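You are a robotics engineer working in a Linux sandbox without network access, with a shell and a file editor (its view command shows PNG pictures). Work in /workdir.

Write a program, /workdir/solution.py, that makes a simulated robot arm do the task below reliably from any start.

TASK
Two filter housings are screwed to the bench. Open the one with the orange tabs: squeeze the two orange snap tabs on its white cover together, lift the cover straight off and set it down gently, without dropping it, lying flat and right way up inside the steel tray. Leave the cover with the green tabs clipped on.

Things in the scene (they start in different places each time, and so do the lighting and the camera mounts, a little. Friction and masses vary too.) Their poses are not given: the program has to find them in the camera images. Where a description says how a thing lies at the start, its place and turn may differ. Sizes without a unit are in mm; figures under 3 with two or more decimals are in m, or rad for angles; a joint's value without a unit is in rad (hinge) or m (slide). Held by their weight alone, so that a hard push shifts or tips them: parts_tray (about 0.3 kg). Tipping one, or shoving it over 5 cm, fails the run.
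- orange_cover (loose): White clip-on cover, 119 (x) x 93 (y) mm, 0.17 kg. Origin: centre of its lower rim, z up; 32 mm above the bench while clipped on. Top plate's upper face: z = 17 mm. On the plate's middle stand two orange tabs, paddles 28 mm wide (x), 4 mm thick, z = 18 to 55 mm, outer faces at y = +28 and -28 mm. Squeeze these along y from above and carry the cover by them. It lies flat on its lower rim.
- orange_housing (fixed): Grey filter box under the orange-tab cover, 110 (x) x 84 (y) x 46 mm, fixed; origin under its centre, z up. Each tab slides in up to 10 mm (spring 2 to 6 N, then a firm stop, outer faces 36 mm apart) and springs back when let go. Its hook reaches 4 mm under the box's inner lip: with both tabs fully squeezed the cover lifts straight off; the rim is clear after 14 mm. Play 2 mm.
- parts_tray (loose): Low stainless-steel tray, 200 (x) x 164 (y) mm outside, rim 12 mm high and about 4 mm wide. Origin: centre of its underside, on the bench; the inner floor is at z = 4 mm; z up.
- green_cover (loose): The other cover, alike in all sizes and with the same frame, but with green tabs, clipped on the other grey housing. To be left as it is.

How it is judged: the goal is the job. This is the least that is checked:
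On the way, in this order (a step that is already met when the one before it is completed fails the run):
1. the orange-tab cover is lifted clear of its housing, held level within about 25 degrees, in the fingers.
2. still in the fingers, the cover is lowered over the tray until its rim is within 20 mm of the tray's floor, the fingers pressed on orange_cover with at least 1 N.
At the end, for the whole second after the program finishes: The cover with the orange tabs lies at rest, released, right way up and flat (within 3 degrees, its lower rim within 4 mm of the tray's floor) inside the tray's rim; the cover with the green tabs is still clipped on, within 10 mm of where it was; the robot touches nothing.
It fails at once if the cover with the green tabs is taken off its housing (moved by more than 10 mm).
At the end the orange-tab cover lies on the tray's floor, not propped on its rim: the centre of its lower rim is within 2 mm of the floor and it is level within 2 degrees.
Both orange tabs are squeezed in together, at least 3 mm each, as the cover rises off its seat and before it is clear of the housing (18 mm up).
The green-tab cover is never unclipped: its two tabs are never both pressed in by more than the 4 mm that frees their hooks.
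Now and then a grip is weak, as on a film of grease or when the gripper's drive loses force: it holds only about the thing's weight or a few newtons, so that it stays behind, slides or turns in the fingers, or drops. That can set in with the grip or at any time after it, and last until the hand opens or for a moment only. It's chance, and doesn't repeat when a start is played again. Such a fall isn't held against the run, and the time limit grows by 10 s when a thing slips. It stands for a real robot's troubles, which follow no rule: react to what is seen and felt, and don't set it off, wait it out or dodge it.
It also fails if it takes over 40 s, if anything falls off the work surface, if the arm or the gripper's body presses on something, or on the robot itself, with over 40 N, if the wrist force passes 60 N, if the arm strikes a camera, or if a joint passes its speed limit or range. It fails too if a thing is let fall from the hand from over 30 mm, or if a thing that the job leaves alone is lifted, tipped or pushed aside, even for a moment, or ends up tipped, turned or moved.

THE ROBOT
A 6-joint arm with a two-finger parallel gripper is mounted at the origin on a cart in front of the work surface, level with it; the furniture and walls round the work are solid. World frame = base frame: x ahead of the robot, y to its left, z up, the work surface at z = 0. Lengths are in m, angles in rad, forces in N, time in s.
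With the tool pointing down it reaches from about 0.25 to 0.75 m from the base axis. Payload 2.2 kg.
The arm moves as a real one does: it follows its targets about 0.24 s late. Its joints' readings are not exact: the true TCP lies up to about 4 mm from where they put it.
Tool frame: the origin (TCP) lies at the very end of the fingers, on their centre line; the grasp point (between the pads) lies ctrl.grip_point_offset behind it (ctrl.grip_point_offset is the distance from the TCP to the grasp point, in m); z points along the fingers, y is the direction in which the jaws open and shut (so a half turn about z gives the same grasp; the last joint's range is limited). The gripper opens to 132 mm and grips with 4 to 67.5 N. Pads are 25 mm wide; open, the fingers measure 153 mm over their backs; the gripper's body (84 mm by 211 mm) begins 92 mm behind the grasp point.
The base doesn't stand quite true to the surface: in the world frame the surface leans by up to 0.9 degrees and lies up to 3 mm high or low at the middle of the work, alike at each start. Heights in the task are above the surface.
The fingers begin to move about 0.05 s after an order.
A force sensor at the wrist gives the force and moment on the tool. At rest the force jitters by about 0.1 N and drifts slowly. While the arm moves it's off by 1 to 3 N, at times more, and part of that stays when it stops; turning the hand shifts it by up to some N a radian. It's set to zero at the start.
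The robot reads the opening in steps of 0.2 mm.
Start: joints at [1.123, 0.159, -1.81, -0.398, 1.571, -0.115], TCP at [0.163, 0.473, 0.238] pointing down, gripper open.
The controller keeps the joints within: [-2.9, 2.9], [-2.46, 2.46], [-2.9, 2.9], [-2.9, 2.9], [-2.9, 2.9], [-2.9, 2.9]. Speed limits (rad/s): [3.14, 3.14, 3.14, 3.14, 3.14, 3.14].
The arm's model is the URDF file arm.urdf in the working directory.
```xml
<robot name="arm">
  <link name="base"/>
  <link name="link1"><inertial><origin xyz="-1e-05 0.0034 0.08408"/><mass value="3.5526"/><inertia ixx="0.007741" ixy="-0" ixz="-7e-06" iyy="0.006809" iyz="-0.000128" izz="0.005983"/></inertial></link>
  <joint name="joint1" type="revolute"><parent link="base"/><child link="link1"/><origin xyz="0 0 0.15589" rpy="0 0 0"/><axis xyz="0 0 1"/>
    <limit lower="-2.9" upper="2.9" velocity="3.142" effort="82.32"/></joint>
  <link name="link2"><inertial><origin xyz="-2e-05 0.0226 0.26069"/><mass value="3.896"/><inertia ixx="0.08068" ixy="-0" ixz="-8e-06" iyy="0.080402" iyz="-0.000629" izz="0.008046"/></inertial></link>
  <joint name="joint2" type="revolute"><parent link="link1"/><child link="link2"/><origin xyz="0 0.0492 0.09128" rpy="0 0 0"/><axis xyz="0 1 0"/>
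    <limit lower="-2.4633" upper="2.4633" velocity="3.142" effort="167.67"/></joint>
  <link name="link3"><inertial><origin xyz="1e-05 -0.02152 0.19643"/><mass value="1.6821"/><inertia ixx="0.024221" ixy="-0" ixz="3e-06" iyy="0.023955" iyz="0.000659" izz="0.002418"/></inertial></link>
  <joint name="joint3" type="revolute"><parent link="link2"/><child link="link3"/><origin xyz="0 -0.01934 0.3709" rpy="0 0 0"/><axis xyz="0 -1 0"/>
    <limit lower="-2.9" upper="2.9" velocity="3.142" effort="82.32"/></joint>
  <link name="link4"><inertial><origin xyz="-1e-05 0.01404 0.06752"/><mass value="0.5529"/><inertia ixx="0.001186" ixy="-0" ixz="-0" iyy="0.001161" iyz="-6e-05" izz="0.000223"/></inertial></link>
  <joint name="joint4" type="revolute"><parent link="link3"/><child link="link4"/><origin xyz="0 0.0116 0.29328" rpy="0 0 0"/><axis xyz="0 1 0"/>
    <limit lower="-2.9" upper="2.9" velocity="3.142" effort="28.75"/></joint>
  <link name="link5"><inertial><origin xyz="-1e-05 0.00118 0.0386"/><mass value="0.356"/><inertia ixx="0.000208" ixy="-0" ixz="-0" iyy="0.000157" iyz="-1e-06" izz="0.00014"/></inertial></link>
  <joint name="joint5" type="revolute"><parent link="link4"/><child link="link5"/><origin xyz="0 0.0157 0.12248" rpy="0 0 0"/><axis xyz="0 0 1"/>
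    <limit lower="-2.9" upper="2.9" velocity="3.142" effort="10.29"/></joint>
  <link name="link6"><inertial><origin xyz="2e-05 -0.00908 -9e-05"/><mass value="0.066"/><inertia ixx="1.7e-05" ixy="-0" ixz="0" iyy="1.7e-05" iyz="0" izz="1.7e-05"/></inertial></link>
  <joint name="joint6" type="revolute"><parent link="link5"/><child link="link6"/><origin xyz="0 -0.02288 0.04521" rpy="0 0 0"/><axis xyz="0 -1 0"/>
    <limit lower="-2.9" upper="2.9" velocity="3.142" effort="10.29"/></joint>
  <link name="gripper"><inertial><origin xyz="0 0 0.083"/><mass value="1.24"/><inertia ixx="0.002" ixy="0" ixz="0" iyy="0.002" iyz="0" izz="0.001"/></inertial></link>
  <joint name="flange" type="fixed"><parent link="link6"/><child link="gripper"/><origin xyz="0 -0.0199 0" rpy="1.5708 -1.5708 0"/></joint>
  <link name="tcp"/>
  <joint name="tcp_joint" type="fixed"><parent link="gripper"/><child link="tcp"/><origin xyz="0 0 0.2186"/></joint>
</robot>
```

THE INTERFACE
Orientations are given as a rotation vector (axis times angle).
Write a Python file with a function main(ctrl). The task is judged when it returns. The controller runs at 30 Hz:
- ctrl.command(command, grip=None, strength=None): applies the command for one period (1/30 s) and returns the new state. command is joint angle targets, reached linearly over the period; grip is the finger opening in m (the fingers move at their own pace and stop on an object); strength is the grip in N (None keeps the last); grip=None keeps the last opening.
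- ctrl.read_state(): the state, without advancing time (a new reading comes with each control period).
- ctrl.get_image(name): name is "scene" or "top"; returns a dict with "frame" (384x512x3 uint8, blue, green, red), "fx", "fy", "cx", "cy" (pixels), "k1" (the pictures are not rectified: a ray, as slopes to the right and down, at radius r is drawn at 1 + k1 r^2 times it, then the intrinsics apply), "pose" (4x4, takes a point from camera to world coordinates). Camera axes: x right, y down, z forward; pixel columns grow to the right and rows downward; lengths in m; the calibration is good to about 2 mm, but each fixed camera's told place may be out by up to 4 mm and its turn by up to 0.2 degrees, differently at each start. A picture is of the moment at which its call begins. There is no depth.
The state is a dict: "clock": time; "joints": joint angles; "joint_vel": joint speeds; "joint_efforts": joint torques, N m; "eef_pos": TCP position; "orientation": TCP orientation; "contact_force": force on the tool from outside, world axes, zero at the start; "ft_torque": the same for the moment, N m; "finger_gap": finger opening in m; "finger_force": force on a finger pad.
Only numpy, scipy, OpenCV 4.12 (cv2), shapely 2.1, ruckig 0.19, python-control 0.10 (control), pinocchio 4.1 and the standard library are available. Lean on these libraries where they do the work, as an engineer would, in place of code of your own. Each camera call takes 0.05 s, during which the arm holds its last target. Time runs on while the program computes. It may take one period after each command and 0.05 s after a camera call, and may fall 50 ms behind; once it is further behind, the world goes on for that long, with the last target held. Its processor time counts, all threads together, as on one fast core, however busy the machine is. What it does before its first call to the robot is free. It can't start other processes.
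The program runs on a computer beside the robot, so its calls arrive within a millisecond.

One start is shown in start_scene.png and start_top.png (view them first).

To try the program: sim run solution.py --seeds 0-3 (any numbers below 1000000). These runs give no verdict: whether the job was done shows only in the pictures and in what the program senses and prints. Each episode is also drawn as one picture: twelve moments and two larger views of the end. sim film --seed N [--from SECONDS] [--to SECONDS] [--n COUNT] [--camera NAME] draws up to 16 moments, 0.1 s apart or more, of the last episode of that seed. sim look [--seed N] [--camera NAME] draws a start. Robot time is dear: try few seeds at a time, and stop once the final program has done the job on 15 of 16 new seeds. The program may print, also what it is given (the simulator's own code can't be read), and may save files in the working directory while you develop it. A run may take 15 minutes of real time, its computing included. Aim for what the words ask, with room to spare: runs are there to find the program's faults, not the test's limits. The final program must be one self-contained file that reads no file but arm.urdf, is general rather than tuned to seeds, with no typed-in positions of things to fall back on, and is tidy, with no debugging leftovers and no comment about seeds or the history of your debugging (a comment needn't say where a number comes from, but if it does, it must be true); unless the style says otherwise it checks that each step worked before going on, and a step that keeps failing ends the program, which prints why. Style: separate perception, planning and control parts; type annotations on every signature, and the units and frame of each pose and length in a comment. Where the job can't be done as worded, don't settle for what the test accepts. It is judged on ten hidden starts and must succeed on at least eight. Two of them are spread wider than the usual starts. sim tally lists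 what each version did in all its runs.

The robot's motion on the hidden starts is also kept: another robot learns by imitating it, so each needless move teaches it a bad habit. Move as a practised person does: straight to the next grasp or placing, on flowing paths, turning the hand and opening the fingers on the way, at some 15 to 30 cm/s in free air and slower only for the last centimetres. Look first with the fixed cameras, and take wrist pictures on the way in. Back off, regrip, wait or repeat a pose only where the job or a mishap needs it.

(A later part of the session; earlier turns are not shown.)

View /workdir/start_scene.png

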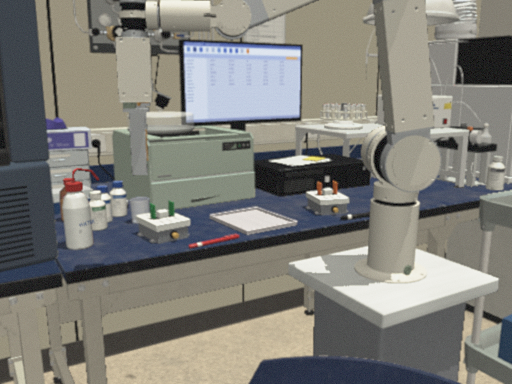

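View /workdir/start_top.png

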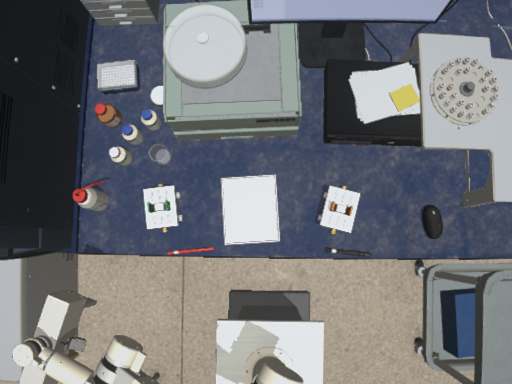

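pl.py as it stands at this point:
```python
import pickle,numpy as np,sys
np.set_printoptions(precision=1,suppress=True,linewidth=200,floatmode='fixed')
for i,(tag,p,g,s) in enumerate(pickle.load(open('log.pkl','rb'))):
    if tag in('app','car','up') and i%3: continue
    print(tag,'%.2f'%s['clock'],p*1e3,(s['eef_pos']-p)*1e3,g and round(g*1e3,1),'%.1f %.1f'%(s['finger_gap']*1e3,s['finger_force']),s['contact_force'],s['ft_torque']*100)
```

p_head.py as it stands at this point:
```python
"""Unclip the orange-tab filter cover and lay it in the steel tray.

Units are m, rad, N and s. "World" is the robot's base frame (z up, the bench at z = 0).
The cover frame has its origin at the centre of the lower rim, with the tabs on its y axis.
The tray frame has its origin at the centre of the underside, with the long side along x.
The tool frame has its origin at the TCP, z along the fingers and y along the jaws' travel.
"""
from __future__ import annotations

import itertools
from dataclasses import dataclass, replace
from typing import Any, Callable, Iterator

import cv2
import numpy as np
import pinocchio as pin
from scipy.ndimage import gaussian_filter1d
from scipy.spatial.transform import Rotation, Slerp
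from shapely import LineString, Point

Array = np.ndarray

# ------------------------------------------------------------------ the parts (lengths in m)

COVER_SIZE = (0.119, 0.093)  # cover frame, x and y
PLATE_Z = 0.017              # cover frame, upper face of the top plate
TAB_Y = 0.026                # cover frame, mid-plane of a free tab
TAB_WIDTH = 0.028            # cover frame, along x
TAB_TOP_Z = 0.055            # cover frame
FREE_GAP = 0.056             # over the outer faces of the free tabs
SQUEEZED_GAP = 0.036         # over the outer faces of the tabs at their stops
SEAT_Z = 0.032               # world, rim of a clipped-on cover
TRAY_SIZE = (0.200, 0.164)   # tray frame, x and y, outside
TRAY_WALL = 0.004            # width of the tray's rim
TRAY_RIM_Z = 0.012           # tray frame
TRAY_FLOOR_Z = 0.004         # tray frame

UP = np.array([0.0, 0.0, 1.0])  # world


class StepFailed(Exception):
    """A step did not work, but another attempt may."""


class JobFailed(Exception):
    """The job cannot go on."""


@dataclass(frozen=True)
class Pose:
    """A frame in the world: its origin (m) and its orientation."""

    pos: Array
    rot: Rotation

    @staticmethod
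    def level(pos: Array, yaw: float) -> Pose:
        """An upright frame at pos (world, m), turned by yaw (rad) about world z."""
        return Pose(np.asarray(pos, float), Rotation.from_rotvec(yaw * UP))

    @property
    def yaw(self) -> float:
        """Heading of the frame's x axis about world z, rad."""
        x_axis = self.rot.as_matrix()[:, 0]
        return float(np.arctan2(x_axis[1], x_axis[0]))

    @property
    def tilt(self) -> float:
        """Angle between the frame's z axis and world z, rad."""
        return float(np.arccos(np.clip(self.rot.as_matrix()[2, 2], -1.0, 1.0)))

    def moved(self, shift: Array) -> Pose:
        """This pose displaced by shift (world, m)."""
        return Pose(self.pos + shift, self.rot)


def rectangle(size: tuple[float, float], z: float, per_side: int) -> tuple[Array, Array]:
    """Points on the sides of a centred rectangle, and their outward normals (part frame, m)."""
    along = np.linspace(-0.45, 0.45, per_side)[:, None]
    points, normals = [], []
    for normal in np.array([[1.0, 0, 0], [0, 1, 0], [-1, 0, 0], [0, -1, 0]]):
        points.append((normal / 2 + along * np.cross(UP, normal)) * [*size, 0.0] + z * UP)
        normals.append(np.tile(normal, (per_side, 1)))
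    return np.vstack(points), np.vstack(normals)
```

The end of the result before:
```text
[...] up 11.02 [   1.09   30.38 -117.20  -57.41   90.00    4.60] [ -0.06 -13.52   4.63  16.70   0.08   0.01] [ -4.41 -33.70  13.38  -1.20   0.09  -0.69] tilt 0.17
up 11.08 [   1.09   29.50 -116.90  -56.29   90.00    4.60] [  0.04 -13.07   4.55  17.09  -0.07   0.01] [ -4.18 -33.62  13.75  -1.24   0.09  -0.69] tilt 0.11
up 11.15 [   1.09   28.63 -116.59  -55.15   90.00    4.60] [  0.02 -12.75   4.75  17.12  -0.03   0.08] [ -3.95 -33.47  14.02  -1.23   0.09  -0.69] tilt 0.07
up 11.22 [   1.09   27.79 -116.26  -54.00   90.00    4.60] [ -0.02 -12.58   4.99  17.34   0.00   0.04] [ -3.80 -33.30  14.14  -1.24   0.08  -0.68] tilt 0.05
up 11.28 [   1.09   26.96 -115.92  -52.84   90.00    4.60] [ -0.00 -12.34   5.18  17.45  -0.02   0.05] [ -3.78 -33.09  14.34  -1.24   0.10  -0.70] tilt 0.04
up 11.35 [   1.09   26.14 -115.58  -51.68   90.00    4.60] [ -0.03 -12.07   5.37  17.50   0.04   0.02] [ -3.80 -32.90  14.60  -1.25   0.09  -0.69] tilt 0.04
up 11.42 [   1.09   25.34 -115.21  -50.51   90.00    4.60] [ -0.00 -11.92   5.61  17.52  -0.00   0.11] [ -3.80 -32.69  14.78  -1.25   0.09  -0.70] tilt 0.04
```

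```bash
cd /workdir; cat > p_plan2.py <<'E'
def plan_reach(hand: Pose, grasp: Pose) -> list[Pose]:
    """Tool poses (world) from hand to grasp, coming in along the fingers."""
    above = grasp.pos - grasp.rot.apply(0.10 * UP)
    span = float(np.linalg.norm(above - hand.pos))
    path = rounded([hand.pos, above, grasp.pos], [(min(0.12, span), 0.05)])
    return timed(path, hand.rot, grasp.rot, (0.0, 0.06), lambda gone, to_go: 0.05 + 2.5 * to_go)


def carry_height(cover: Pose, layout: Layout) -> float:
    """How high (world, m) the cover's rim travels on its way to the tray."""
    if lies_in_tray(cover, layout.tray):
        return 0.03
    height = 0.092  # well above the housing and the low clutter on the bench
    if layout.green is not None:
        way = LineString([cover.pos[:2], layout.tray.pos[:2]])
        if way.distance(Point(layout.green.pos[:2])) < np.hypot(*COVER_SIZE):
            height = SEAT_Z + TAB_TOP_Z + 0.04
    return height


def plan_carry(hand: Pose, rest: Pose, rim_height: float) -> list[Pose]:
    """Tool poses (world): straight up, across at rim_height (m), and down to just above rest."""
    end = rest.pos + HOVER * UP
    z = max(rim_height + GRASP_Z, hand.pos[2] + 0.03)
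    up, over = np.array([*hand.pos[:2], z]), np.array([*end[:2], z])
    span = float(np.linalg.norm(over - up))
    rise, fall = z - hand.pos[2], z - end[2]
    cut_up, cut_down = min(0.025, 0.45 * rise), min(0.035, 0.5 * fall)
    path = rounded([hand.pos, up, over, end],
                   [(cut_up, min(0.05, 0.5 * span)), (min(0.07, 0.5 * span), cut_down)])
    return timed(path, hand.rot, rest.rot, (rise - cut_up, fall - cut_down),
                 lambda gone, to_go: np.minimum(0.03 + 3.5 * gone, TOUCH_SPEED + 3.5 * to_go), TOUCH_SPEED)


def plan_touch(hover: Pose) -> list[Pose]:
    """Tool poses (world) that creep down from hover, far enough to be sure of the tray's floor."""
    depths = np.arange(TOUCH_SPEED * DT, HOVER + 0.02, TOUCH_SPEED * DT)
    return [hover.moved(-depth * UP) for depth in depths]


def plan_withdrawal(hand: Pose) -> list[Pose]:
    """Tool poses (world): off the tabs, then up and back out of the cameras' way."""
    clear = hand.pos - hand.rot.apply(0.075 * UP)
    y = hand.pos[1]
    x = max(hand.pos[0] - 0.18, np.sqrt(max(0.28 ** 2 - y ** 2, 0.2 ** 2)))
    end = np.array([x, y, max(0.16, clear[2])])
    upright = Rotation.from_rotvec(hand.yaw * UP) * TOOL_IN_COVER
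    path = rounded([hand.pos, clear, end], [(0.035, 0.07)])
    return timed(path, hand.rot, upright, (0.05, 0.0), lambda gone, to_go: 0.08 + 4.0 * gone)


E
cat > p_perc2.py <<'E'
def lies_in_tray(cover: Pose, tray: Pose) -> bool:
    """Whether a cover (world) is low, level and wholly inside the tray's rim, so on its floor."""
    corners = np.array(list(itertools.product((-0.5, 0.5), (-0.5, 0.5), (0.0,)))) * [*COVER_SIZE, 0.0]
    in_tray = tray.rot.inv().apply(cover.pos + cover.rot.apply(corners) - tray.pos)
    inside = np.all(np.abs(in_tray[:, :2]) < np.array(TRAY_SIZE) / 2 - TRAY_WALL - 0.003)
    return bool(inside and cover.pos[2] < TRAY_FLOOR_Z + 0.015 and cover.tilt < np.radians(15))


@dataclass(frozen=True)
class Layout:
    """The poses (world) of the parts; green is None if that cover is not seen."""

    orange: Pose
    tray: Pose
    green: Pose | None


class Eyes:
    """Finds the parts with the fixed cameras."""

    def __init__(self, ctrl: Any) -> None:
        """Take the first look, with both covers on their housings and the arm out of the way."""
        self.ctrl = ctrl
        self.first_scene = ctrl.get_image("scene")
        top = View(ctrl.get_image("top"))
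        orange = find_clipped_cover(top, ORANGE_HUES)
        if orange is None:
            raise JobFailed("the cover with the orange tabs is not to be seen")
        self.start = Layout(orange, find_tray(top), find_clipped_cover(top, GREEN_HUES))

    def look_again(self, before: Layout) -> Layout:
        """The layout once the orange-tab cover may be anywhere."""
        top, scene = View(self.ctrl.get_image("top")), View(self.ctrl.get_image("scene"))
        known = [(TRAY_OUTLINE, self.start.tray)]
        known += [(PLATE_OUTLINE, pose) for pose in (self.start.orange, self.start.green) if pose]
        scene.centre += scene_shift(View(self.first_scene), known)
        orange = find_loose_cover(top, scene)
        if orange is None:
            raise JobFailed("the cover with the orange tabs is lost from sight or has turned over")
        if orange.tilt < TILT_NOISE:
            orange = Pose.level(orange.pos, orange.yaw)
        return replace(before, orange=orange, tray=refit_tray(top, before.tray))


E
cat > p_ctrl.py <<'E'
# ------------------------------------------------------------------ control

OPEN_GAP = 0.084      # m, 14 mm to spare outside each tab
GRIP_FORCE = 14.0     # N, firmly against the tabs' stops
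SQUEEZE_SPEED = 0.05  # m/s, of the opening
SEAT_PLAY = 0.002     # m, that the cover slides on its housing before a tab gives
BUMP_FORCE = 10.0     # N, on the wrist: something is in the way
TOUCH_FORCE = 3.0     # N, rise on the wrist when the cover meets the tray
MAX_TILT = np.radians(50)  # of a cover that can still be gripped
ATTEMPTS = 4


class Arm:
    """Drives the tool through poses (world) and keeps the recent readings."""

    def __init__(self, ctrl: Any, kinematics: Kinematics) -> None:
        self.ctrl = ctrl
        self.kinematics = kinematics
        self.state = ctrl.read_state()
        self.joints = np.array(self.state["joints"])   # rad, the last target
        self.target = kinematics.forward(self.joints)  # world, the last tool target
        self.forces = deque([self.state["contact_force"]], maxlen=9)  # world, N
        self.pad_forces = deque([0.0], maxlen=3)       # N

    @property
    def tool(self) -> Pose:
        """The tool's measured pose (world)."""
        return self.kinematics.forward(np.array(self.state["joints"]))

    @property
    def gap(self) -> float:
        """The fingers' measured opening, m."""
        return self.state["finger_gap"]

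    @property
    def force(self) -> Array:
        """The force on the tool (world, N), with the sensor's wandering offset in it."""
        return self.state["contact_force"]

    @property
    def usual_force(self) -> Array:
        """The median force (world, N) of the last moments, to measure a sudden change from."""
        return np.median(self.forces, axis=0)

    def step(self, target: Pose, gap: float | None = None) -> None:
        """Head for a tool pose (world) and a finger opening (m) for one period."""
        self.joints, self.target = self.kinematics.inverse(target, self.joints), target
        self.state = self.ctrl.command(self.joints, grip=gap, strength=GRIP_FORCE)
        self.forces.append(self.force)
        self.pad_forces.append(self.state["finger_force"])

    def halt(self) -> None:
        """Take back the distance by which the target leads the arm."""
        self.step(self.tool)

    def wait_until(self, done: Callable[[], bool], timeout: float, gap: float | None = None) -> bool:
        """Hold the target, with a finger opening (m), until done; False after timeout (s)."""
        for _ in range(round(timeout / DT)):
            if done():
                return True
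            self.step(self.target, gap)
        return done()


def reach(arm: Arm, cover: Pose) -> None:
    """Bring the open fingers down either side of the tabs of the cover (world)."""
    if cover.tilt > MAX_TILT:
        raise JobFailed("the cover lies too steeply to be gripped by its tabs")
    for pose in plan_reach(arm.target, tool_on(cover, arm.target)):
        arm.step(pose, OPEN_GAP)
        if np.linalg.norm(arm.force - arm.usual_force) > BUMP_FORCE:
            arm.halt()
            raise StepFailed("the fingers met something on the way to the tabs")


def close_centred(arm: Arm) -> None:
    """Close the fingers, and shift the hand between the tabs if one pad touches early."""
    jaw_axis = arm.target.rot.apply([0.0, 1.0, 0.0])  # world
    goal, touched = arm.target, False
    for gap in np.arange(arm.gap, SQUEEZED_GAP - 0.004, -SQUEEZE_SPEED * DT):
        rest = goal.pos - arm.target.pos
        arm.step(arm.target.moved(rest * min(1.0, 0.002 / (np.linalg.norm(rest) + 1e-9))), gap)
        if not touched and arm.pad_forces[-1] > 0.8:
            touched = True
            push = (arm.force - arm.usual_force) @ jaw_axis
            if abs(push) > 1.0:
                # The pad has pushed the cover to the end of its play, and the tab pushes back.
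                off_centre = max(arm.gap - FREE_GAP, 0.0) / 2 + SEAT_PLAY
                goal = goal.moved(np.sign(push) * off_centre * jaw_axis)


def squeeze(arm: Arm) -> None:
    """Press both tabs to their stops, gripping afresh if they do not go all the way in."""
    for _ in range(3):
        close_centred(arm)
        if arm.wait_until(lambda: arm.gap < SQUEEZED_GAP + 0.001 and arm.pad_forces[-1] > 0.7 * GRIP_FORCE,
                          0.4, gap=0.0):
            if arm.gap < SQUEEZED_GAP - 0.006:
                raise StepFailed("the fingers missed the tabs")
            return
        print(f"The tabs did not go fully in (opening {arm.gap * 1000:.1f} mm); gripping again.")
        release(arm)
    raise StepFailed("the tabs cannot be squeezed")


def check_held(arm: Arm) -> None:
    """Raise if the tabs are no longer between the pads."""
    if arm.gap < SQUEEZED_GAP - 0.006 or max(arm.pad_forces) < 0.1:
        raise StepFailed("the cover slipped out of the fingers")


def has_landed(arm: Arm) -> bool:
    """Whether the cover has just met the tray; the arm halts on a push, to see if it lasts."""
    carrying = arm.usual_force[2]
    if arm.force[2] - carrying < TOUCH_FORCE:
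        return False
    arm.halt()
    return bool(arm.force[2] - carrying > TOUCH_FORCE / 2)


def carry(arm: Arm, layout: Layout) -> None:
    """Lift the squeezed cover, take it to the middle of the tray and lower it until it lands."""
    rest = tool_on(layout.tray.moved(TRAY_FLOOR_Z * UP), arm.target)
    poses = plan_carry(arm.target, rest, carry_height(layout.orange, layout))
    summit = int(np.argmax([pose.pos[2] for pose in poses]))
    start_z = arm.tool.pos[2]
    for index, pose in enumerate(poses + plan_touch(poses[-1])):
        arm.step(pose)
        check_held(arm)
        tool = arm.tool
        if index <= summit and tool.pos[2] < start_z + 0.015 and arm.force[2] < -1.5 * BUMP_FORCE:
            arm.halt()
            raise StepFailed("the cover is caught on its housing")
        # A cover that has slid down the pads lands early, by at most the length of tab they cover.
        may_land = index > summit and np.linalg.norm(tool.pos - rest.pos) < TAB_TOP_Z - GRASP_Z + HOVER
        if may_land and has_landed(arm):
            return
    raise StepFailed("the tray's floor was not felt")


def release(arm: Arm) -> None:
    """Open the fingers until the tabs have sprung back and the pads are off them."""
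    if not arm.wait_until(lambda: arm.gap > FREE_GAP + 0.008, 2.0, gap=OPEN_GAP):
        raise JobFailed("the fingers do not open")


def withdraw(arm: Arm) -> None:
    """Take the open hand away, to where both cameras see the place it has left."""
    for pose in plan_withdrawal(arm.target):
        arm.step(pose, OPEN_GAP)
    arm.wait_until(lambda: np.linalg.norm(arm.tool.pos - arm.target.pos) < 0.01, 0.5)


def do_job(ctrl: Any) -> None:
    """Move the cover to the tray; after a mishap, look where it is and take it from there."""
    arm = Arm(ctrl, Kinematics())
    eyes = Eyes(ctrl)
    layout = eyes.start
    for _ in range(ATTEMPTS):
        set_down = False
        try:
            reach(arm, layout.orange)
            squeeze(arm)
            carry(arm, layout)
            set_down = True
        except StepFailed as mishap:
            print(f"Mishap: {mishap}.")
        release(arm)
        withdraw(arm)
        layout = eyes.look_again(layout)
        if set_down and lies_in_tray(layout.orange, layout.tray):
            return
    raise JobFailed(f"the cover was not set down in the tray in {ATTEMPTS} attempts")


def main(ctrl: Any) -> None:
    """Do the job, or print why it could not be done."""
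    cv2.setNumThreads(1)
    try:
        do_job(ctrl)
        print("Done: the orange-tab cover lies in the tray.")
    except JobFailed as failure:
        print(f"Stopped: {failure}.")
E
sed -i 's/^from scipy.ndimage.*\n//; /scipy.ndimage/d; s/^import itertools/import itertools\nfrom collections import deque/' p_head.py
sed -i 's|^MIN_EDGE_SCORE.*|&\nTILT_NOISE = np.radians(6)  # a smaller measured tilt is taken as level|' p_perc.py
sed -i 's|^TURN_RATE.*|&\nTOUCH_SPEED = 0.015   # m/s, while feeling for the tray'"'"'s floor\nHOVER = 0.007         # m above the expected floor, where the feeling begins|' p_plan.py
cat p_head.py p_perc.py p_perc2.py p_plan.py p_plan2.py p_ctrl.py > solution.py
cat > harness.txt <<'E'

# ---- development harness
import pickle, os, sys
_main=main
class Rec:
    def __init__(s,c): s.c=c; s.log=[]; s.imgs=[]; s.lift=None; s.n=0; s.faulted=False; s.k=len(os.listdir('logs'))
    def read_state(s): return s.c.read_state()
    def get_image(s,n):
        i=s.c.get_image(n); s.imgs.append((n,i)); return i
    def command(s,q,grip=None,strength=None):
        f=sys._getframe(2); tag=f.f_code.co_name
        if tag=='wait_until': tag=f.f_back.f_code.co_name+'.w'
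        grip,strength=FAULT(s,tag,grip,strength)
        st=s.c.command(q,grip=grip,strength=strength); s.log.append((tag,sys._getframe(1).f_locals['target'].pos,grip,st)); return st
def FAULT(s,tag,grip,strength): return grip,strength
_la=Eyes.look_again
def la(self,b):
    l=_la(self,b); print('look: cover',np.round(as_row(l.orange),3),'tray',np.round(as_row(l.tray)[[0,1,3]],3)); self.ctrl.imgs.append(('layout',(as_row(l.orange),as_row(l.tray)))); return l
Eyes.look_again=la
def main(ctrl):
    r=Rec(ctrl)
    try: _main(r)
    finally:
        pickle.dump((r.log,r.imgs),open(f'logs/{r.k:03d}.pkl','wb'))
        out=[]
        for tag,g in itertools.groupby(r.log,key=lambda l:l[0]):
            g=list(g); out.append('%s@%.1f F%.0f'%(tag,g[0][3]['clock'],max(np.linalg.norm(l[3]['contact_force']) for l in g)))
        print('log',r.k,' | '.join(out))
E
mkdir -p logs; cat solution.py harness.txt > dev.py
cat > pl.py <<'E'
import pickle,numpy as np,sys
np.set_printoptions(precision=1,suppress=True,linewidth=200,floatmode='fixed')
a,b=float(sys.argv[2]),float(sys.argv[3]); st=int(sys.argv[4]) if len(sys.argv)>4 else 1
for i,(tag,p,g,s) in enumerate(pickle.load(open('logs/%03d.pkl'%int(sys.argv[1]),'rb'))[0]):
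    if a<=s['clock']<=b and i%st==0: print(tag[:9],'%.2f'%s['clock'],s['eef_pos']*1e3,(s['eef_pos']-p)*1e3,'%.1f %.1f'%(s['finger_gap']*1e3,s['finger_force']),s['contact_force'])
E
sim run dev.py --seeds 1-4
```

```text
seed 1: ran (11.45 s, 0.32 s of it while the program computed)
  peaks (forces smoothed over 0.04 s; joint_speed as a share of its limit): {'wrist_N': 15.54, 'joint_speed': 0.51}
  printed:
    look: cover [ 0.536  0.024  0.004 -0.087  0.     0.   ] tray [ 0.539  0.019 -0.089]
    Done: the orange-tab cover lies in the tray.
    log 0 reach@0.2 F2 | close_centred@3.7 F5 | squeeze.w@4.8 F10 | carry@4.8 F16 | halt@8.1 F9 | release.w@8.1 F11 | withdraw@8.3 F2 | withdraw.w@9.7 F2
seed 2: ran (11.63 s, 0.23 s of it while the program computed)
  peaks (forces smoothed over 0.04 s; joint_speed as a share of its limit): {'wrist_N': 15.78, 'joint_speed': 0.52}
  printed:
    look: cover [ 0.551  0.014  0.004 -0.031  0.     0.   ] tray [ 0.54   0.013 -0.028]
    Done: the orange-tab cover lies in the tray.
    log 0 reach@0.1 F2 | close_centred@2.8 F12 | squeeze.w@3.9 F19 | carry@3.9 F12 | halt@8.3 F9 | release.w@8.3 F10 | withdraw@8.5 F2 | withdraw.w@9.9 F2
seed 3: ran (11.94 s, 0.17 s of it while the program computed)
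  peaks (forces smoothed over 0.04 s; joint_speed as a share of its limit): {'wrist_N': 23.28, 'joint_speed': 0.32}
  printed:
    look: cover [0.46  0.035 0.005 0.051 0.    0.   ] tray [0.456 0.038 0.058]
    Done: the orange-tab cover lies in the tray.
    log 0 reach@0.2 F3 | close_centred@4.1 F24 | carry@5.2 F27 | halt@8.7 F8 | release.w@8.7 F12 | withdraw@8.9 F2 | withdraw.w@10.3 F2
seed 4: ran (11.26 s, 0.16 s of it while the program computed)
  peaks (forces smoothed over 0.04 s; joint_speed as a share of its limit): {'wrist_N': 10.24, 'joint_speed': 0.46}
  printed:
    look: cover [ 0.461  0.004  0.004 -0.109  0.     0.   ] tray [ 0.466  0.002 -0.103]
    Done: the orange-tab cover lies in the tray.
    log 0 reach@0.1 F2 | close_centred@2.9 F3 | squeeze.w@4.0 F4 | carry@4.0 F12 | halt@8.0 F10 | release.w@8.0 F11 | withdraw@8.2 F3 | withdraw.w@9.6 F1
seed 1 drawn, picture: /workdir/pics/film_21_1.png
seed 2 drawn, picture: /workdir/pics/film_21_2.png
seed 3 drawn, picture: /workdir/pics/film_21_3.png
seed 4 drawn, picture: /workdir/pics/film_21_4.png
4 run
```

```bash
cd /workdir; sed -i "s/s.k=len(os.listdir('logs'))/s.k=int.from_bytes(os.urandom(2),'big')/" harness.txt; cat solution.py harness.txt > dev.py; ls logs; sim run dev.py --seeds 2-3
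```

View /workdir/pics/film_21_3.png

```text
000.pkl
seed 2: ran (11.74 s, 0.34 s of it while the program computed)
  peaks (forces smoothed over 0.04 s; joint_speed as a share of its limit): {'wrist_N': 15.79, 'joint_speed': 0.52}
  printed:
    look: cover [ 0.551  0.014  0.004 -0.031  0.     0.   ] tray [ 0.54   0.013 -0.029]
    Done: the orange-tab cover lies in the tray.
    log 29252 reach@0.2 F3 | close_centred@2.9 F12 | squeeze.w@4.0 F19 | carry@4.0 F12 | halt@8.3 F9 | release.w@8.3 F10 | withdraw@8.6 F2 | withdraw.w@9.9 F2
seed 3: ran (11.9 s, 0.13 s of it while the program computed)
  peaks (forces smoothed over 0.04 s; joint_speed as a share of its limit): {'wrist_N': 23.26, 'joint_speed': 0.32}
  printed:
    look: cover [0.46  0.035 0.005 0.052 0.    0.   ] tray [0.456 0.038 0.059]
    Done: the orange-tab cover lies in the tray.
    log 23473 reach@0.1 F2 | close_centred@4.0 F24 | carry@5.1 F27 | halt@8.6 F8 | release.w@8.7 F12 | withdraw@8.9 F2 | withdraw.w@10.3 F2
seed 2 drawn, picture: /workdir/pics/film_23_2.png
seed 3 drawn, picture: /workdir/pics/film_23_3.png
2 run
```

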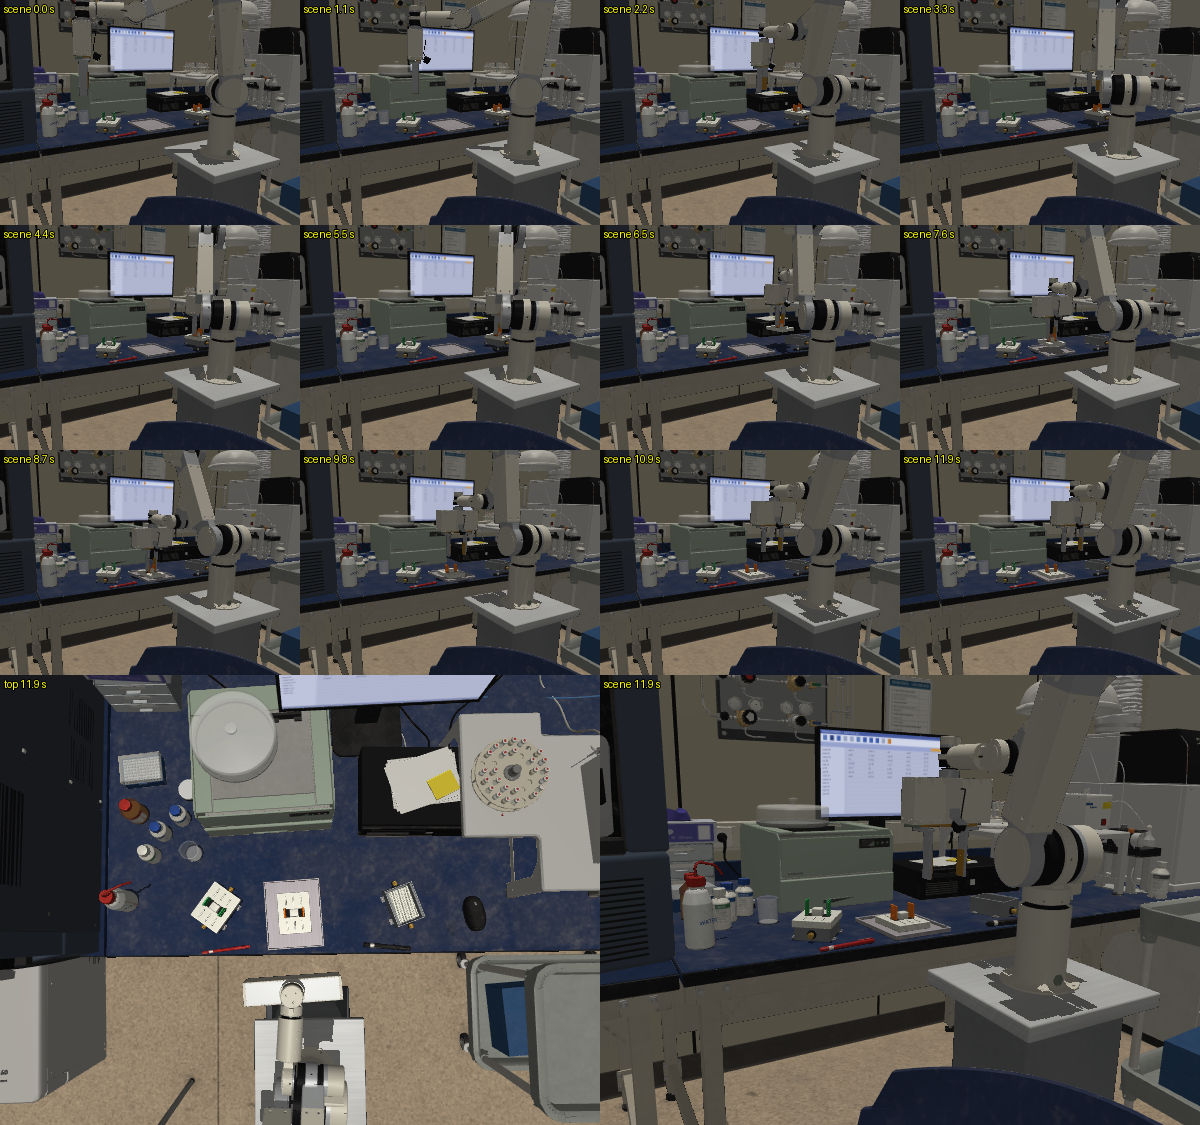

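```bash
cd /workdir; python pl.py 23473 3.9 6.0; echo; python pl.py 29252 2.9 5; python pl.py 29252 6.8 8.7 2
```

```text
reach 3.90 [ 481.1 -282.3   88.9] [ 1.8 -0.4 25.8] 84.0 0.0 [ 0.1 -0.4 -0.7]
reach 3.93 [ 481.2 -282.4   85.6] [ 1.9 -0.5 24.1] 84.0 0.0 [ 0.3 -0.3 -0.2]
reach 3.97 [ 481.2 -282.5   82.3] [ 1.9 -0.6 21.7] 84.0 0.0 [ 0.0 -0.3 -0.1]
reach 4.00 [ 481.2 -282.6   79.0] [ 1.9 -0.6 19.0] 84.0 0.0 [ 0.6 -0.9 -0.1]
close_cen 4.03 [ 481.0 -282.5   75.8] [ 1.7 -0.6 15.8] 84.0 0.0 [-0.0 -0.8 -0.4]
close_cen 4.07 [ 480.7 -282.4   72.8] [ 1.4 -0.5 12.8] 84.0 0.0 [ 0.1 -0.7 -0.5]
close_cen 4.10 [ 480.4 -282.2   70.1] [ 1.1 -0.3 10.1] 83.4 0.0 [ 0.1 -0.5 -0.5]
close_cen 4.13 [ 480.1 -282.1   67.8] [ 0.8 -0.2  7.8] 82.4 0.0 [ 0.2 -0.5 -1.3]
close_cen 4.17 [ 479.9 -282.0   66.0] [ 0.6 -0.1  6.0] 81.1 0.0 [ 0.3 -0.1 -1.0]
close_cen 4.20 [ 479.7 -282.0   64.6] [ 0.5 -0.1  4.6] 79.6 0.0 [ 0.5 -0.1 -0.8]
close_cen 4.23 [ 479.7 -282.0   63.6] [ 0.4 -0.1  3.6] 78.0 0.0 [ 0.2 -0.3 -0.8]
close_cen 4.27 [ 479.7 -282.0   62.8] [ 0.4 -0.1  2.8] 76.3 0.0 [ 0.4 -0.2 -0.8]
close_cen 4.30 [ 479.6 -282.1   62.3] [ 0.4 -0.1  2.3] 74.7 0.0 [ 0.0 -0.3 -0.4]
close_cen 4.33 [ 479.6 -282.1   61.9] [ 0.4 -0.1  1.9] 73.0 0.0 [-0.5 -0.8 -0.8]
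close_cen 4.37 [ 479.6 -282.1   61.5] [ 0.3 -0.2  1.5] 71.4 0.0 [-0.4 -0.7 -0.3]
close_cen 4.40 [ 479.6 -282.1   61.3] [ 0.3 -0.2  1.3] 69.7 0.0 [-0.4 -0.6 -0.2]
close_cen 4.43 [ 479.6 -282.1   61.1] [ 0.3 -0.1  1.1] 68.1 0.0 [-0.5 -0.5 -0.2]
close_cen 4.47 [ 479.5 -282.1   60.9] [ 0.3 -0.1  0.9] 66.2 0.0 [-0.4 -0.4 -0.1]
close_cen 4.50 [ 479.5 -282.1   60.7] [ 0.2 -0.1  0.7] 64.6 0.0 [-0.8 -0.5 -0.0]
close_cen 4.53 [ 479.5 -282.0   60.6] [ 0.2 -0.1  0.6] 63.0 0.1 [-0.8 -0.6 -0.2]
close_cen 4.57 [ 479.4 -282.0   60.5] [ 0.2 -0.0  0.5] 61.3 0.9 [-1.3  0.4  1.3]
close_cen 4.60 [ 479.4 -281.9   60.4] [ 0.8 -1.8  0.4] 59.7 1.2 [-0.9  1.9  2.0]
close_cen 4.63 [ 479.4 -281.8   60.3] [ 1.4 -3.6  0.3] 58.0 1.4 [-0.9  2.4  2.2]
close_cen 4.67 [ 479.3 -281.7   60.2] [ 1.6 -4.2  0.2] 56.4 1.5 [-0.5  2.6  2.3]
close_cen 4.70 [ 479.1 -281.6   60.1] [ 1.4 -4.0  0.1] 54.7 1.6 [-0.3  3.0  2.8]
close_cen 4.73 [ 478.8 -281.3   59.8] [ 1.1 -3.7 -0.2] 53.1 1.7 [-0.0  3.4  2.4]
close_cen 4.77 [ 478.5 -281.3   59.6] [ 0.8 -3.7 -0.4] 51.4 3.1 [0.0 1.0 5.1]
close_cen 4.80 [ 478.5 -281.2   59.5] [ 0.8 -3.6 -0.5] 49.8 3.4 [0.8 1.6 5.0]
close_cen 4.83 [ 478.3 -281.0   59.4] [ 0.6 -3.5 -0.6] 48.1 3.8 [1.1 1.9 5.9]
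close_cen 4.87 [ 478.1 -280.9   59.2] [ 0.4 -3.3 -0.8] 46.5 4.1 [1.2 1.6 6.4]
close_cen 4.90 [ 478.0 -280.8   59.1] [ 0.3 -3.2 -0.9] 44.8 4.4 [1.4 1.4 6.8]
close_cen 4.93 [ 478.0 -280.8   59.1] [ 0.3 -3.2 -0.9] 43.0 4.7 [1.5 1.1 7.6]
close_cen 4.97 [ 478.0 -280.8   59.1] [ 0.3 -3.2 -0.9] 41.4 5.1 [1.4 1.2 8.1]
close_cen 5.00 [ 478.0 -280.8   59.1] [ 0.3 -3.2 -0.9] 39.7 5.4 [1.3 1.1 8.3]
close_cen 5.03 [ 478.0 -280.8   59.1] [ 0.3 -3.2 -0.9] 38.1 5.7 [1.5 1.1 8.7]
close_cen 5.07 [ 477.9 -280.4   59.0] [ 0.2 -2.8 -1.0] 36.6 12.2 [-7.2 10.3 20.9]
carry 5.10 [ 477.8 -279.9   58.9] [ 0.1 -2.4 -1.7] 35.7 13.7 [-7.5 10.6 23.2]
carry 5.13 [ 477.8 -279.9   58.9] [ 0.1 -2.4 -2.3] 35.5 14.1 [-2.5  7.4 18.0]
carry 5.17 [ 477.7 -279.9   59.0] [ 0.0 -2.4 -3.5] 35.5 14.0 [-2.0  7.0 15.7]
carry 5.20 [ 477.7 -279.9   59.0] [ 0.0 -2.3 -4.9] 35.5 14.0 [-1.7  6.8 14.8]
carry 5.23 [ 477.7 -279.9   59.0] [ 0.0 -2.3 -6.3] 35.3 14.0 [-0.7  6.0 11.3]
carry 5.27 [ 477.7 -279.9   59.1] [-0.0 -2.3 -8.0] 35.3 14.0 [0.9 4.9 5.4]
carry 5.30 [ 477.5 -279.9   59.1] [-0.2 -2.4 -9.9] 35.1 14.0 [0.8 2.2 1.1]
carry 5.33 [ 477.0 -279.8   59.2] [ -0.7  -2.3 -12.0] 35.1 14.0 [ 0.5 -0.8 -1.2]
carry 5.37 [ 476.4 -279.4   59.4] [ -1.3  -1.9 -14.2] 35.1 14.0 [ 0.6 -0.3 -2.2]
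carry 5.40 [ 475.7 -279.0   59.9] [ -2.0  -1.5 -16.4] 35.1 14.0 [ 0.3 -0.5 -2.7]
carry 5.43 [ 475.4 -278.5   61.1] [ -2.3  -0.9 -18.4] 35.1 14.0 [ 4.4  1.3 -3.2]
carry 5.47 [ 475.2 -278.2   62.8] [ -2.5  -0.6 -20.2] 35.1 14.0 [ 7.0  1.7 -4.1]
carry 5.50 [ 475.0 -277.7   64.7] [ -2.7  -0.1 -22.2] 35.1 14.0 [ 7.4  1.6 -4.2]
carry 5.53 [ 474.9 -277.2   66.8] [ -2.8   0.3 -24.4] 35.1 14.0 [ 7.3  2.3 -4.0]
carry 5.57 [ 474.8 -277.0   69.1] [ -2.9   0.6 -26.8] 35.1 14.0 [ 7.4  2.2 -3.5]
carry 5.60 [ 474.7 -276.9   71.7] [ -2.9   0.1 -28.2] 35.1 14.0 [ 6.9  1.9 -4.1]
carry 5.63 [ 474.4 -277.1   74.6] [ -3.2  -1.3 -28.9] 35.1 14.0 [-0.6 -0.7 -1.6]
carry 5.67 [ 473.8 -277.0   77.5] [ -3.6  -3.2 -29.3] 35.1 14.0 [-0.8 -0.1 -2.2]
carry 5.70 [ 473.5 -276.9   80.8] [ -3.8  -5.7 -28.9] 35.1 14.0 [-0.8  0.1 -2.0]
carry 5.73 [ 473.4 -276.7   84.3] [ -3.6  -9.0 -28.0] 35.1 14.0 [ 0.1  0.1 -1.4]
carry 5.77 [ 473.4 -276.5   88.0] [ -3.3 -13.2 -26.6] 35.1 14.0 [-0.3 -1.3 -1.8]
carry 5.80 [ 473.5 -275.8   91.7] [ -2.9 -17.8 -24.8] 35.1 14.0 [-0.4 -1.4 -2.5]
carry 5.83 [ 473.7 -274.6   95.5] [ -2.2 -22.8 -22.5] 35.1 14.0 [-0.2 -1.3 -2.3]
carry 5.87 [ 474.0 -272.8   99.2] [ -1.4 -28.1 -19.9] 35.1 14.0 [-0.3 -0.5 -2.1]
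carry 5.90 [ 474.7 -270.5  103.1] [ -0.2 -33.7 -16.7] 35.1 14.0 [-1.5 -0.7 -2.7]
carry 5.93 [ 476.0 -267.9  107.3] [  1.7 -39.9 -12.7] 35.1 14.0 [ 0.1 -0.8 -1.5]
carry 5.97 [ 477.4 -264.6  111.4] [  3.8 -45.8  -8.6] 35.1 14.0 [ 0.5 -1.2 -0.5]
carry 6.00 [ 478.2 -260.0  114.5] [  5.2 -50.6  -5.5] 35.1 14.0 [-0.2 -1.7 -1.1]

close_cen 2.92 [579.1 246.8  69.8] [0.8 0.7 9.8] 84.0 0.0 [-0.0  0.4 -0.7]
close_cen 2.95 [578.9 246.6  67.5] [0.6 0.5 7.5] 83.4 0.0 [-0.1 -0.1 -0.6]
close_cen 2.98 [578.7 246.5  65.8] [0.4 0.4 5.8] 82.4 0.0 [ 0.1 -0.1 -0.7]
close_cen 3.02 [578.6 246.5  64.4] [0.3 0.3 4.4] 81.1 0.0 [ 0.0 -0.2 -0.3]
close_cen 3.05 [578.6 246.4  63.4] [0.3 0.3 3.4] 79.6 0.0 [-0.2 -0.4 -0.2]
close_cen 3.08 [578.6 246.4  62.7] [0.3 0.3 2.7] 78.0 0.0 [ 0.1 -0.1 -0.2]
close_cen 3.12 [578.6 246.4  62.2] [0.3 0.2 2.2] 76.3 0.0 [ 0.2  0.1 -0.1]
close_cen 3.15 [578.7 246.3  61.8] [0.4 0.2 1.8] 74.7 0.0 [0.4 0.0 0.1]
close_cen 3.18 [578.7 246.3  61.5] [0.4 0.2 1.5] 73.0 0.0 [ 0.2 -0.1  0.2]
close_cen 3.22 [578.6 246.3  61.3] [0.3 0.2 1.3] 71.4 0.0 [ 0.1 -0.2  0.1]
close_cen 3.25 [578.6 246.3  61.1] [0.3 0.2 1.1] 69.7 0.0 [ 0.1 -0.1  0.2]
close_cen 3.28 [578.6 246.3  60.9] [0.3 0.1 0.9] 68.1 0.0 [ 0.2 -0.1  0.1]
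close_cen 3.32 [578.6 246.2  60.8] [0.3 0.1 0.8] 66.2 0.1 [-0.3  0.5  0.4]
close_cen 3.35 [578.5 246.2  60.6] [0.2 0.1 0.6] 64.6 0.1 [ 0.3 -0.0  0.6]
close_cen 3.38 [578.5 246.1  60.5] [0.2 0.0 0.5] 63.0 0.7 [-0.4 -0.1  1.4]
close_cen 3.42 [578.5 246.0  60.5] [ 0.2 -0.1  0.5] 61.3 1.2 [-1.0 -1.7  2.2]
close_cen 3.45 [578.5 245.9  60.4] [1.1 1.5 0.4] 59.7 1.4 [-1.7 -2.0  2.4]
close_cen 3.48 [578.4 245.8  60.4] [2.1 3.2 0.4] 58.0 1.5 [-1.7 -2.3  2.8]
close_cen 3.52 [578.3 245.7  60.3] [2.3 3.6 0.3] 56.4 1.6 [-1.4 -2.5  3.3]
close_cen 3.55 [578.2 245.4  60.0] [2.2 3.3 0.0] 54.7 1.7 [-1.6 -2.6  3.4]
close_cen 3.58 [577.9 244.8  59.6] [ 1.9  2.8 -0.4] 53.1 1.8 [-1.3 -2.9  3.9]
close_cen 3.62 [577.7 244.4  59.2] [ 1.6  2.3 -0.8] 51.4 3.1 [-0.8 -1.1  5.7]
close_cen 3.65 [577.6 244.1  58.9] [ 1.5  2.0 -1.1] 49.8 3.4 [-0.7 -0.8  5.8]
close_cen 3.68 [577.4 243.8  58.7] [ 1.4  1.7 -1.3] 48.1 3.8 [-0.6 -0.9  6.9]
close_cen 3.72 [577.3 243.5  58.5] [ 1.3  1.5 -1.5] 46.5 4.1 [-0.6 -0.5  7.0]
close_cen 3.75 [577.3 243.4  58.3] [ 1.2  1.3 -1.7] 44.8 4.4 [-0.8  0.1  8.2]
close_cen 3.78 [577.2 243.2  58.2] [ 1.2  1.2 -1.8] 43.0 4.8 [-0.9  0.4  8.8]
close_cen 3.82 [577.2 243.2  58.2] [ 1.2  1.1 -1.8] 41.4 5.1 [-1.3  0.5 10.1]
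close_cen 3.85 [577.2 243.2  58.2] [ 1.2  1.1 -1.8] 39.7 5.4 [-1.5  0.8 10.9]
close_cen 3.88 [577.2 243.2  58.2] [ 1.2  1.1 -1.8] 38.1 5.7 [-1.6  0.8 11.2]
close_cen 3.92 [577.2 243.2  58.2] [ 1.2  1.1 -1.8] 36.4 6.2 [-1.8  1.0 11.7]
squeeze.w 3.95 [577.2 242.9  58.3] [ 1.2  0.9 -1.7] 35.3 14.2 [-6.9 -3.5 17.2]
carry 3.98 [577.1 242.9  58.3] [ 1.1  0.8 -2.2] 35.3 14.1 [-2.9 -0.2 11.6]
carry 4.02 [577.1 242.9  58.3] [ 1.1  0.8 -2.9] 35.3 14.1 [-1.4  0.4 10.6]
carry 4.05 [577.1 242.9  58.3] [ 1.1  0.8 -4.1] 35.3 14.0 [-1.1  0.4 10.9]
carry 4.08 [577.1 242.9  58.3] [ 1.1  0.8 -5.5] 35.3 14.0 [-1.1  0.4 10.9]
carry 4.12 [577.1 242.9  58.4] [ 1.0  0.8 -7.0] 35.3 14.0 [-0.2  0.8  8.1]
carry 4.15 [577.0 242.9  58.4] [ 1.0  0.8 -8.6] 35.1 14.0 [0.4 0.8 2.9]
carry 4.18 [577.0 242.8  58.5] [  0.9   0.7 -10.5] 35.1 14.0 [0.3 0.3 0.6]
carry 4.22 [576.5 242.6  58.6] [  0.4   0.6 -12.6] 35.1 14.0 [ 0.3  0.5 -1.0]
carry 4.25 [575.7 242.4  58.8] [ -0.4   0.3 -14.8] 35.1 14.0 [ 0.2  0.3 -2.0]
carry 4.28 [575.0 242.2  59.5] [ -1.1   0.1 -16.8] 35.1 14.0 [ 0.5  0.4 -1.9]
carry 4.32 [574.4 242.0  60.8] [ -1.6  -0.1 -18.7] 35.1 14.0 [ 0.3  0.2 -2.0]
carry 4.35 [574.1 241.7  62.5] [ -1.9  -0.3 -20.4] 35.1 14.0 [ 2.6 -0.8 -2.6]
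carry 4.38 [573.9 241.3  64.4] [ -2.1  -0.8 -22.4] 35.1 14.0 [ 3.1 -1.3 -2.4]
carry 4.42 [573.6 240.8  66.5] [ -2.5  -1.3 -24.7] 35.1 14.0 [ 3.3 -2.1 -3.2]
carry 4.45 [573.5 240.5  69.1] [ -2.6  -1.6 -26.8] 35.1 14.0 [ 5.3  0.7 -3.9]
carry 4.48 [573.6 240.5  72.1] [ -2.3  -1.0 -27.8] 35.1 14.0 [ 1.5 -0.2 -2.0]
carry 4.52 [573.6 240.6  75.5] [ -2.2   0.3 -28.0] 35.1 14.0 [-0.8  0.4 -0.9]
carry 4.55 [573.7 240.6  79.1] [ -1.8   2.2 -27.6] 35.1 14.0 [-0.0 -0.0 -2.1]
carry 4.58 [573.9 240.7  83.1] [ -1.1   5.0 -26.5] 35.1 14.0 [-0.3  0.6 -1.8]
carry 4.62 [574.3 240.8  87.3] [ -0.2   8.5 -25.0] 35.1 14.0 [ 0.3 -0.3 -0.8]
carry 4.65 [574.6 240.6  91.5] [  0.8  12.7 -23.1] 35.1 14.0 [-0.0  0.1 -0.8]
carry 4.68 [574.9 240.0  95.6] [  1.9  17.3 -21.0] 35.1 14.0 [-0.2  0.4 -0.3]
carry 4.72 [574.9 238.7  99.3] [  2.9  21.9 -18.6] 35.1 14.0 [ 0.6  0.7 -0.3]
carry 4.75 [575.0 236.9 102.9] [  3.8  25.4 -15.9] 35.1 14.0 [-0.3  0.9 -2.2]
carry 4.78 [575.6 234.7 106.8] [  5.2  27.9 -12.6] 35.1 14.0 [-0.3  1.0 -1.9]
carry 4.82 [576.5 231.9 110.8] [ 6.8 29.6 -8.9] 35.1 14.0 [ 1.1  1.8 -0.6]
carry 4.85 [577.0 228.5 114.2] [ 8.0 30.5 -5.7] 35.1 14.0 [ 0.7  1.3 -0.9]
carry 4.88 [576.9 224.7 116.8] [ 8.5 30.6 -3.2] 35.1 14.0 [ 1.3 -0.0  0.2]
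carry 4.92 [576.3 220.5 118.5] [ 8.5 30.2 -1.5] 35.1 14.0 [ 0.0 -0.3 -1.3]
carry 4.95 [575.5 216.1 119.8] [ 8.3 29.5 -0.2] 35.1 14.0 [ 0.1  0.2 -1.6]
carry 4.98 [574.5 211.7 120.6] [ 7.9 28.7  0.6] 35.1 14.0 [-0.0 -0.3 -2.6]
carry 6.85 [545.3  25.2 110.8] [ 5.7 11.8 35.6] 35.1 14.0 [ 0.3 -0.7 -0.1]
carry 6.92 [544.8  20.3 104.0] [ 5.2  6.9 37.3] 35.1 14.0 [-0.3 -1.2  0.1]
carry 6.98 [544.3  17.2  95.7] [ 4.7  3.8 35.6] 35.1 14.0 [ 0.2 -1.2 -0.7]
carry 7.05 [543.8  15.4  87.0] [ 4.2  1.9 32.2] 35.1 14.0 [-0.3 -0.2 -1.7]
carry 7.12 [543.5  14.4  79.0] [ 3.9  0.9 28.4] 35.1 14.0 [ 0.6 -0.1 -1.4]
carry 7.18 [543.3  13.8  72.0] [ 3.7  0.3 24.7] 35.1 14.0 [-0.4 -0.5 -1.4]
carry 7.25 [543.3  13.5  65.8] [ 3.7 -0.0 21.1] 35.1 14.0 [-0.5 -0.6 -0.8]
carry 7.32 [542.5  13.4  59.5] [ 2.9 -0.1 16.9] 35.1 14.0 [-1.1 -0.6 -1.7]
carry 7.38 [541.5  13.4  53.9] [ 1.9 -0.1 12.9] 35.1 14.0 [-0.5 -0.3 -1.9]
carry 7.45 [540.8  13.4  49.4] [ 1.2 -0.0  9.7] 35.1 14.0 [-0.3 -0.5 -2.0]
carry 7.52 [540.4  13.4  46.1] [ 0.8 -0.0  7.1] 35.1 14.0 [ 0.1 -0.4 -1.9]
carry 7.58 [540.2  13.4  43.6] [ 0.6 -0.0  5.6] 35.1 14.0 [-0.0 -0.5 -1.2]
carry 7.65 [540.0  13.5  41.7] [ 0.4 -0.0  4.7] 35.1 14.0 [-0.4 -0.6 -1.7]
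carry 7.72 [539.9  13.4  40.3] [ 0.3 -0.0  4.3] 35.1 14.0 [-0.1 -0.5 -2.0]
carry 7.78 [539.9  13.4  39.0] [ 0.3 -0.0  4.0] 35.1 14.0 [-0.7 -0.1 -1.7]
carry 7.85 [539.8  13.4  37.8] [ 0.2 -0.0  3.8] 35.1 14.0 [-0.6 -0.5 -1.5]
carry 7.92 [539.8  13.4  36.7] [ 0.2 -0.1  3.7] 35.1 14.0 [-0.2 -0.6 -1.5]
carry 7.98 [539.7  13.4  35.6] [ 0.1 -0.0  3.6] 35.1 14.0 [-0.2 -0.5 -1.1]
carry 8.05 [539.7  13.4  34.5] [ 0.1 -0.1  3.5] 35.1 14.0 [-0.0 -0.0 -1.1]
carry 8.12 [539.7  13.4  33.5] [ 0.1 -0.1  3.5] 35.1 14.0 [-0.1 -0.1 -0.9]
carry 8.18 [539.7  13.4  32.5] [ 0.1 -0.1  3.5] 35.1 14.0 [-0.3 -0.3  0.0]
carry 8.25 [540.1  13.4  31.8] [ 0.5 -0.1  3.8] 35.1 14.0 [-0.5  0.3  1.6]
halt 8.32 [540.6  13.3  31.4] [ 0.4 -0.0 -0.1] 35.3 14.0 [-1.8 -0.2  8.5]
release.w 8.38 [541.2  13.3  31.2] [ 1.0 -0.1 -0.2] 36.4 5.7 [ 0.3 -0.3  5.2]
release.w 8.45 [541.3  13.3  31.2] [ 1.0 -0.1 -0.3] 48.9 3.0 [ 1.2 -0.4  3.4]
release.w 8.52 [541.1  13.3  31.0] [ 0.8 -0.1 -0.4] 66.1 0.0 [-0.3 -0.6 -0.6]
withdraw 8.58 [541.1  13.3  31.1] [ 0.9 -0.1 -2.0] 79.2 0.0 [-0.3 -0.6 -0.5]
withdraw 8.65 [541.0  13.3  31.0] [ 0.8 -0.1 -6.7] 82.9 0.0 [ 0.1 -0.7  0.4]
```

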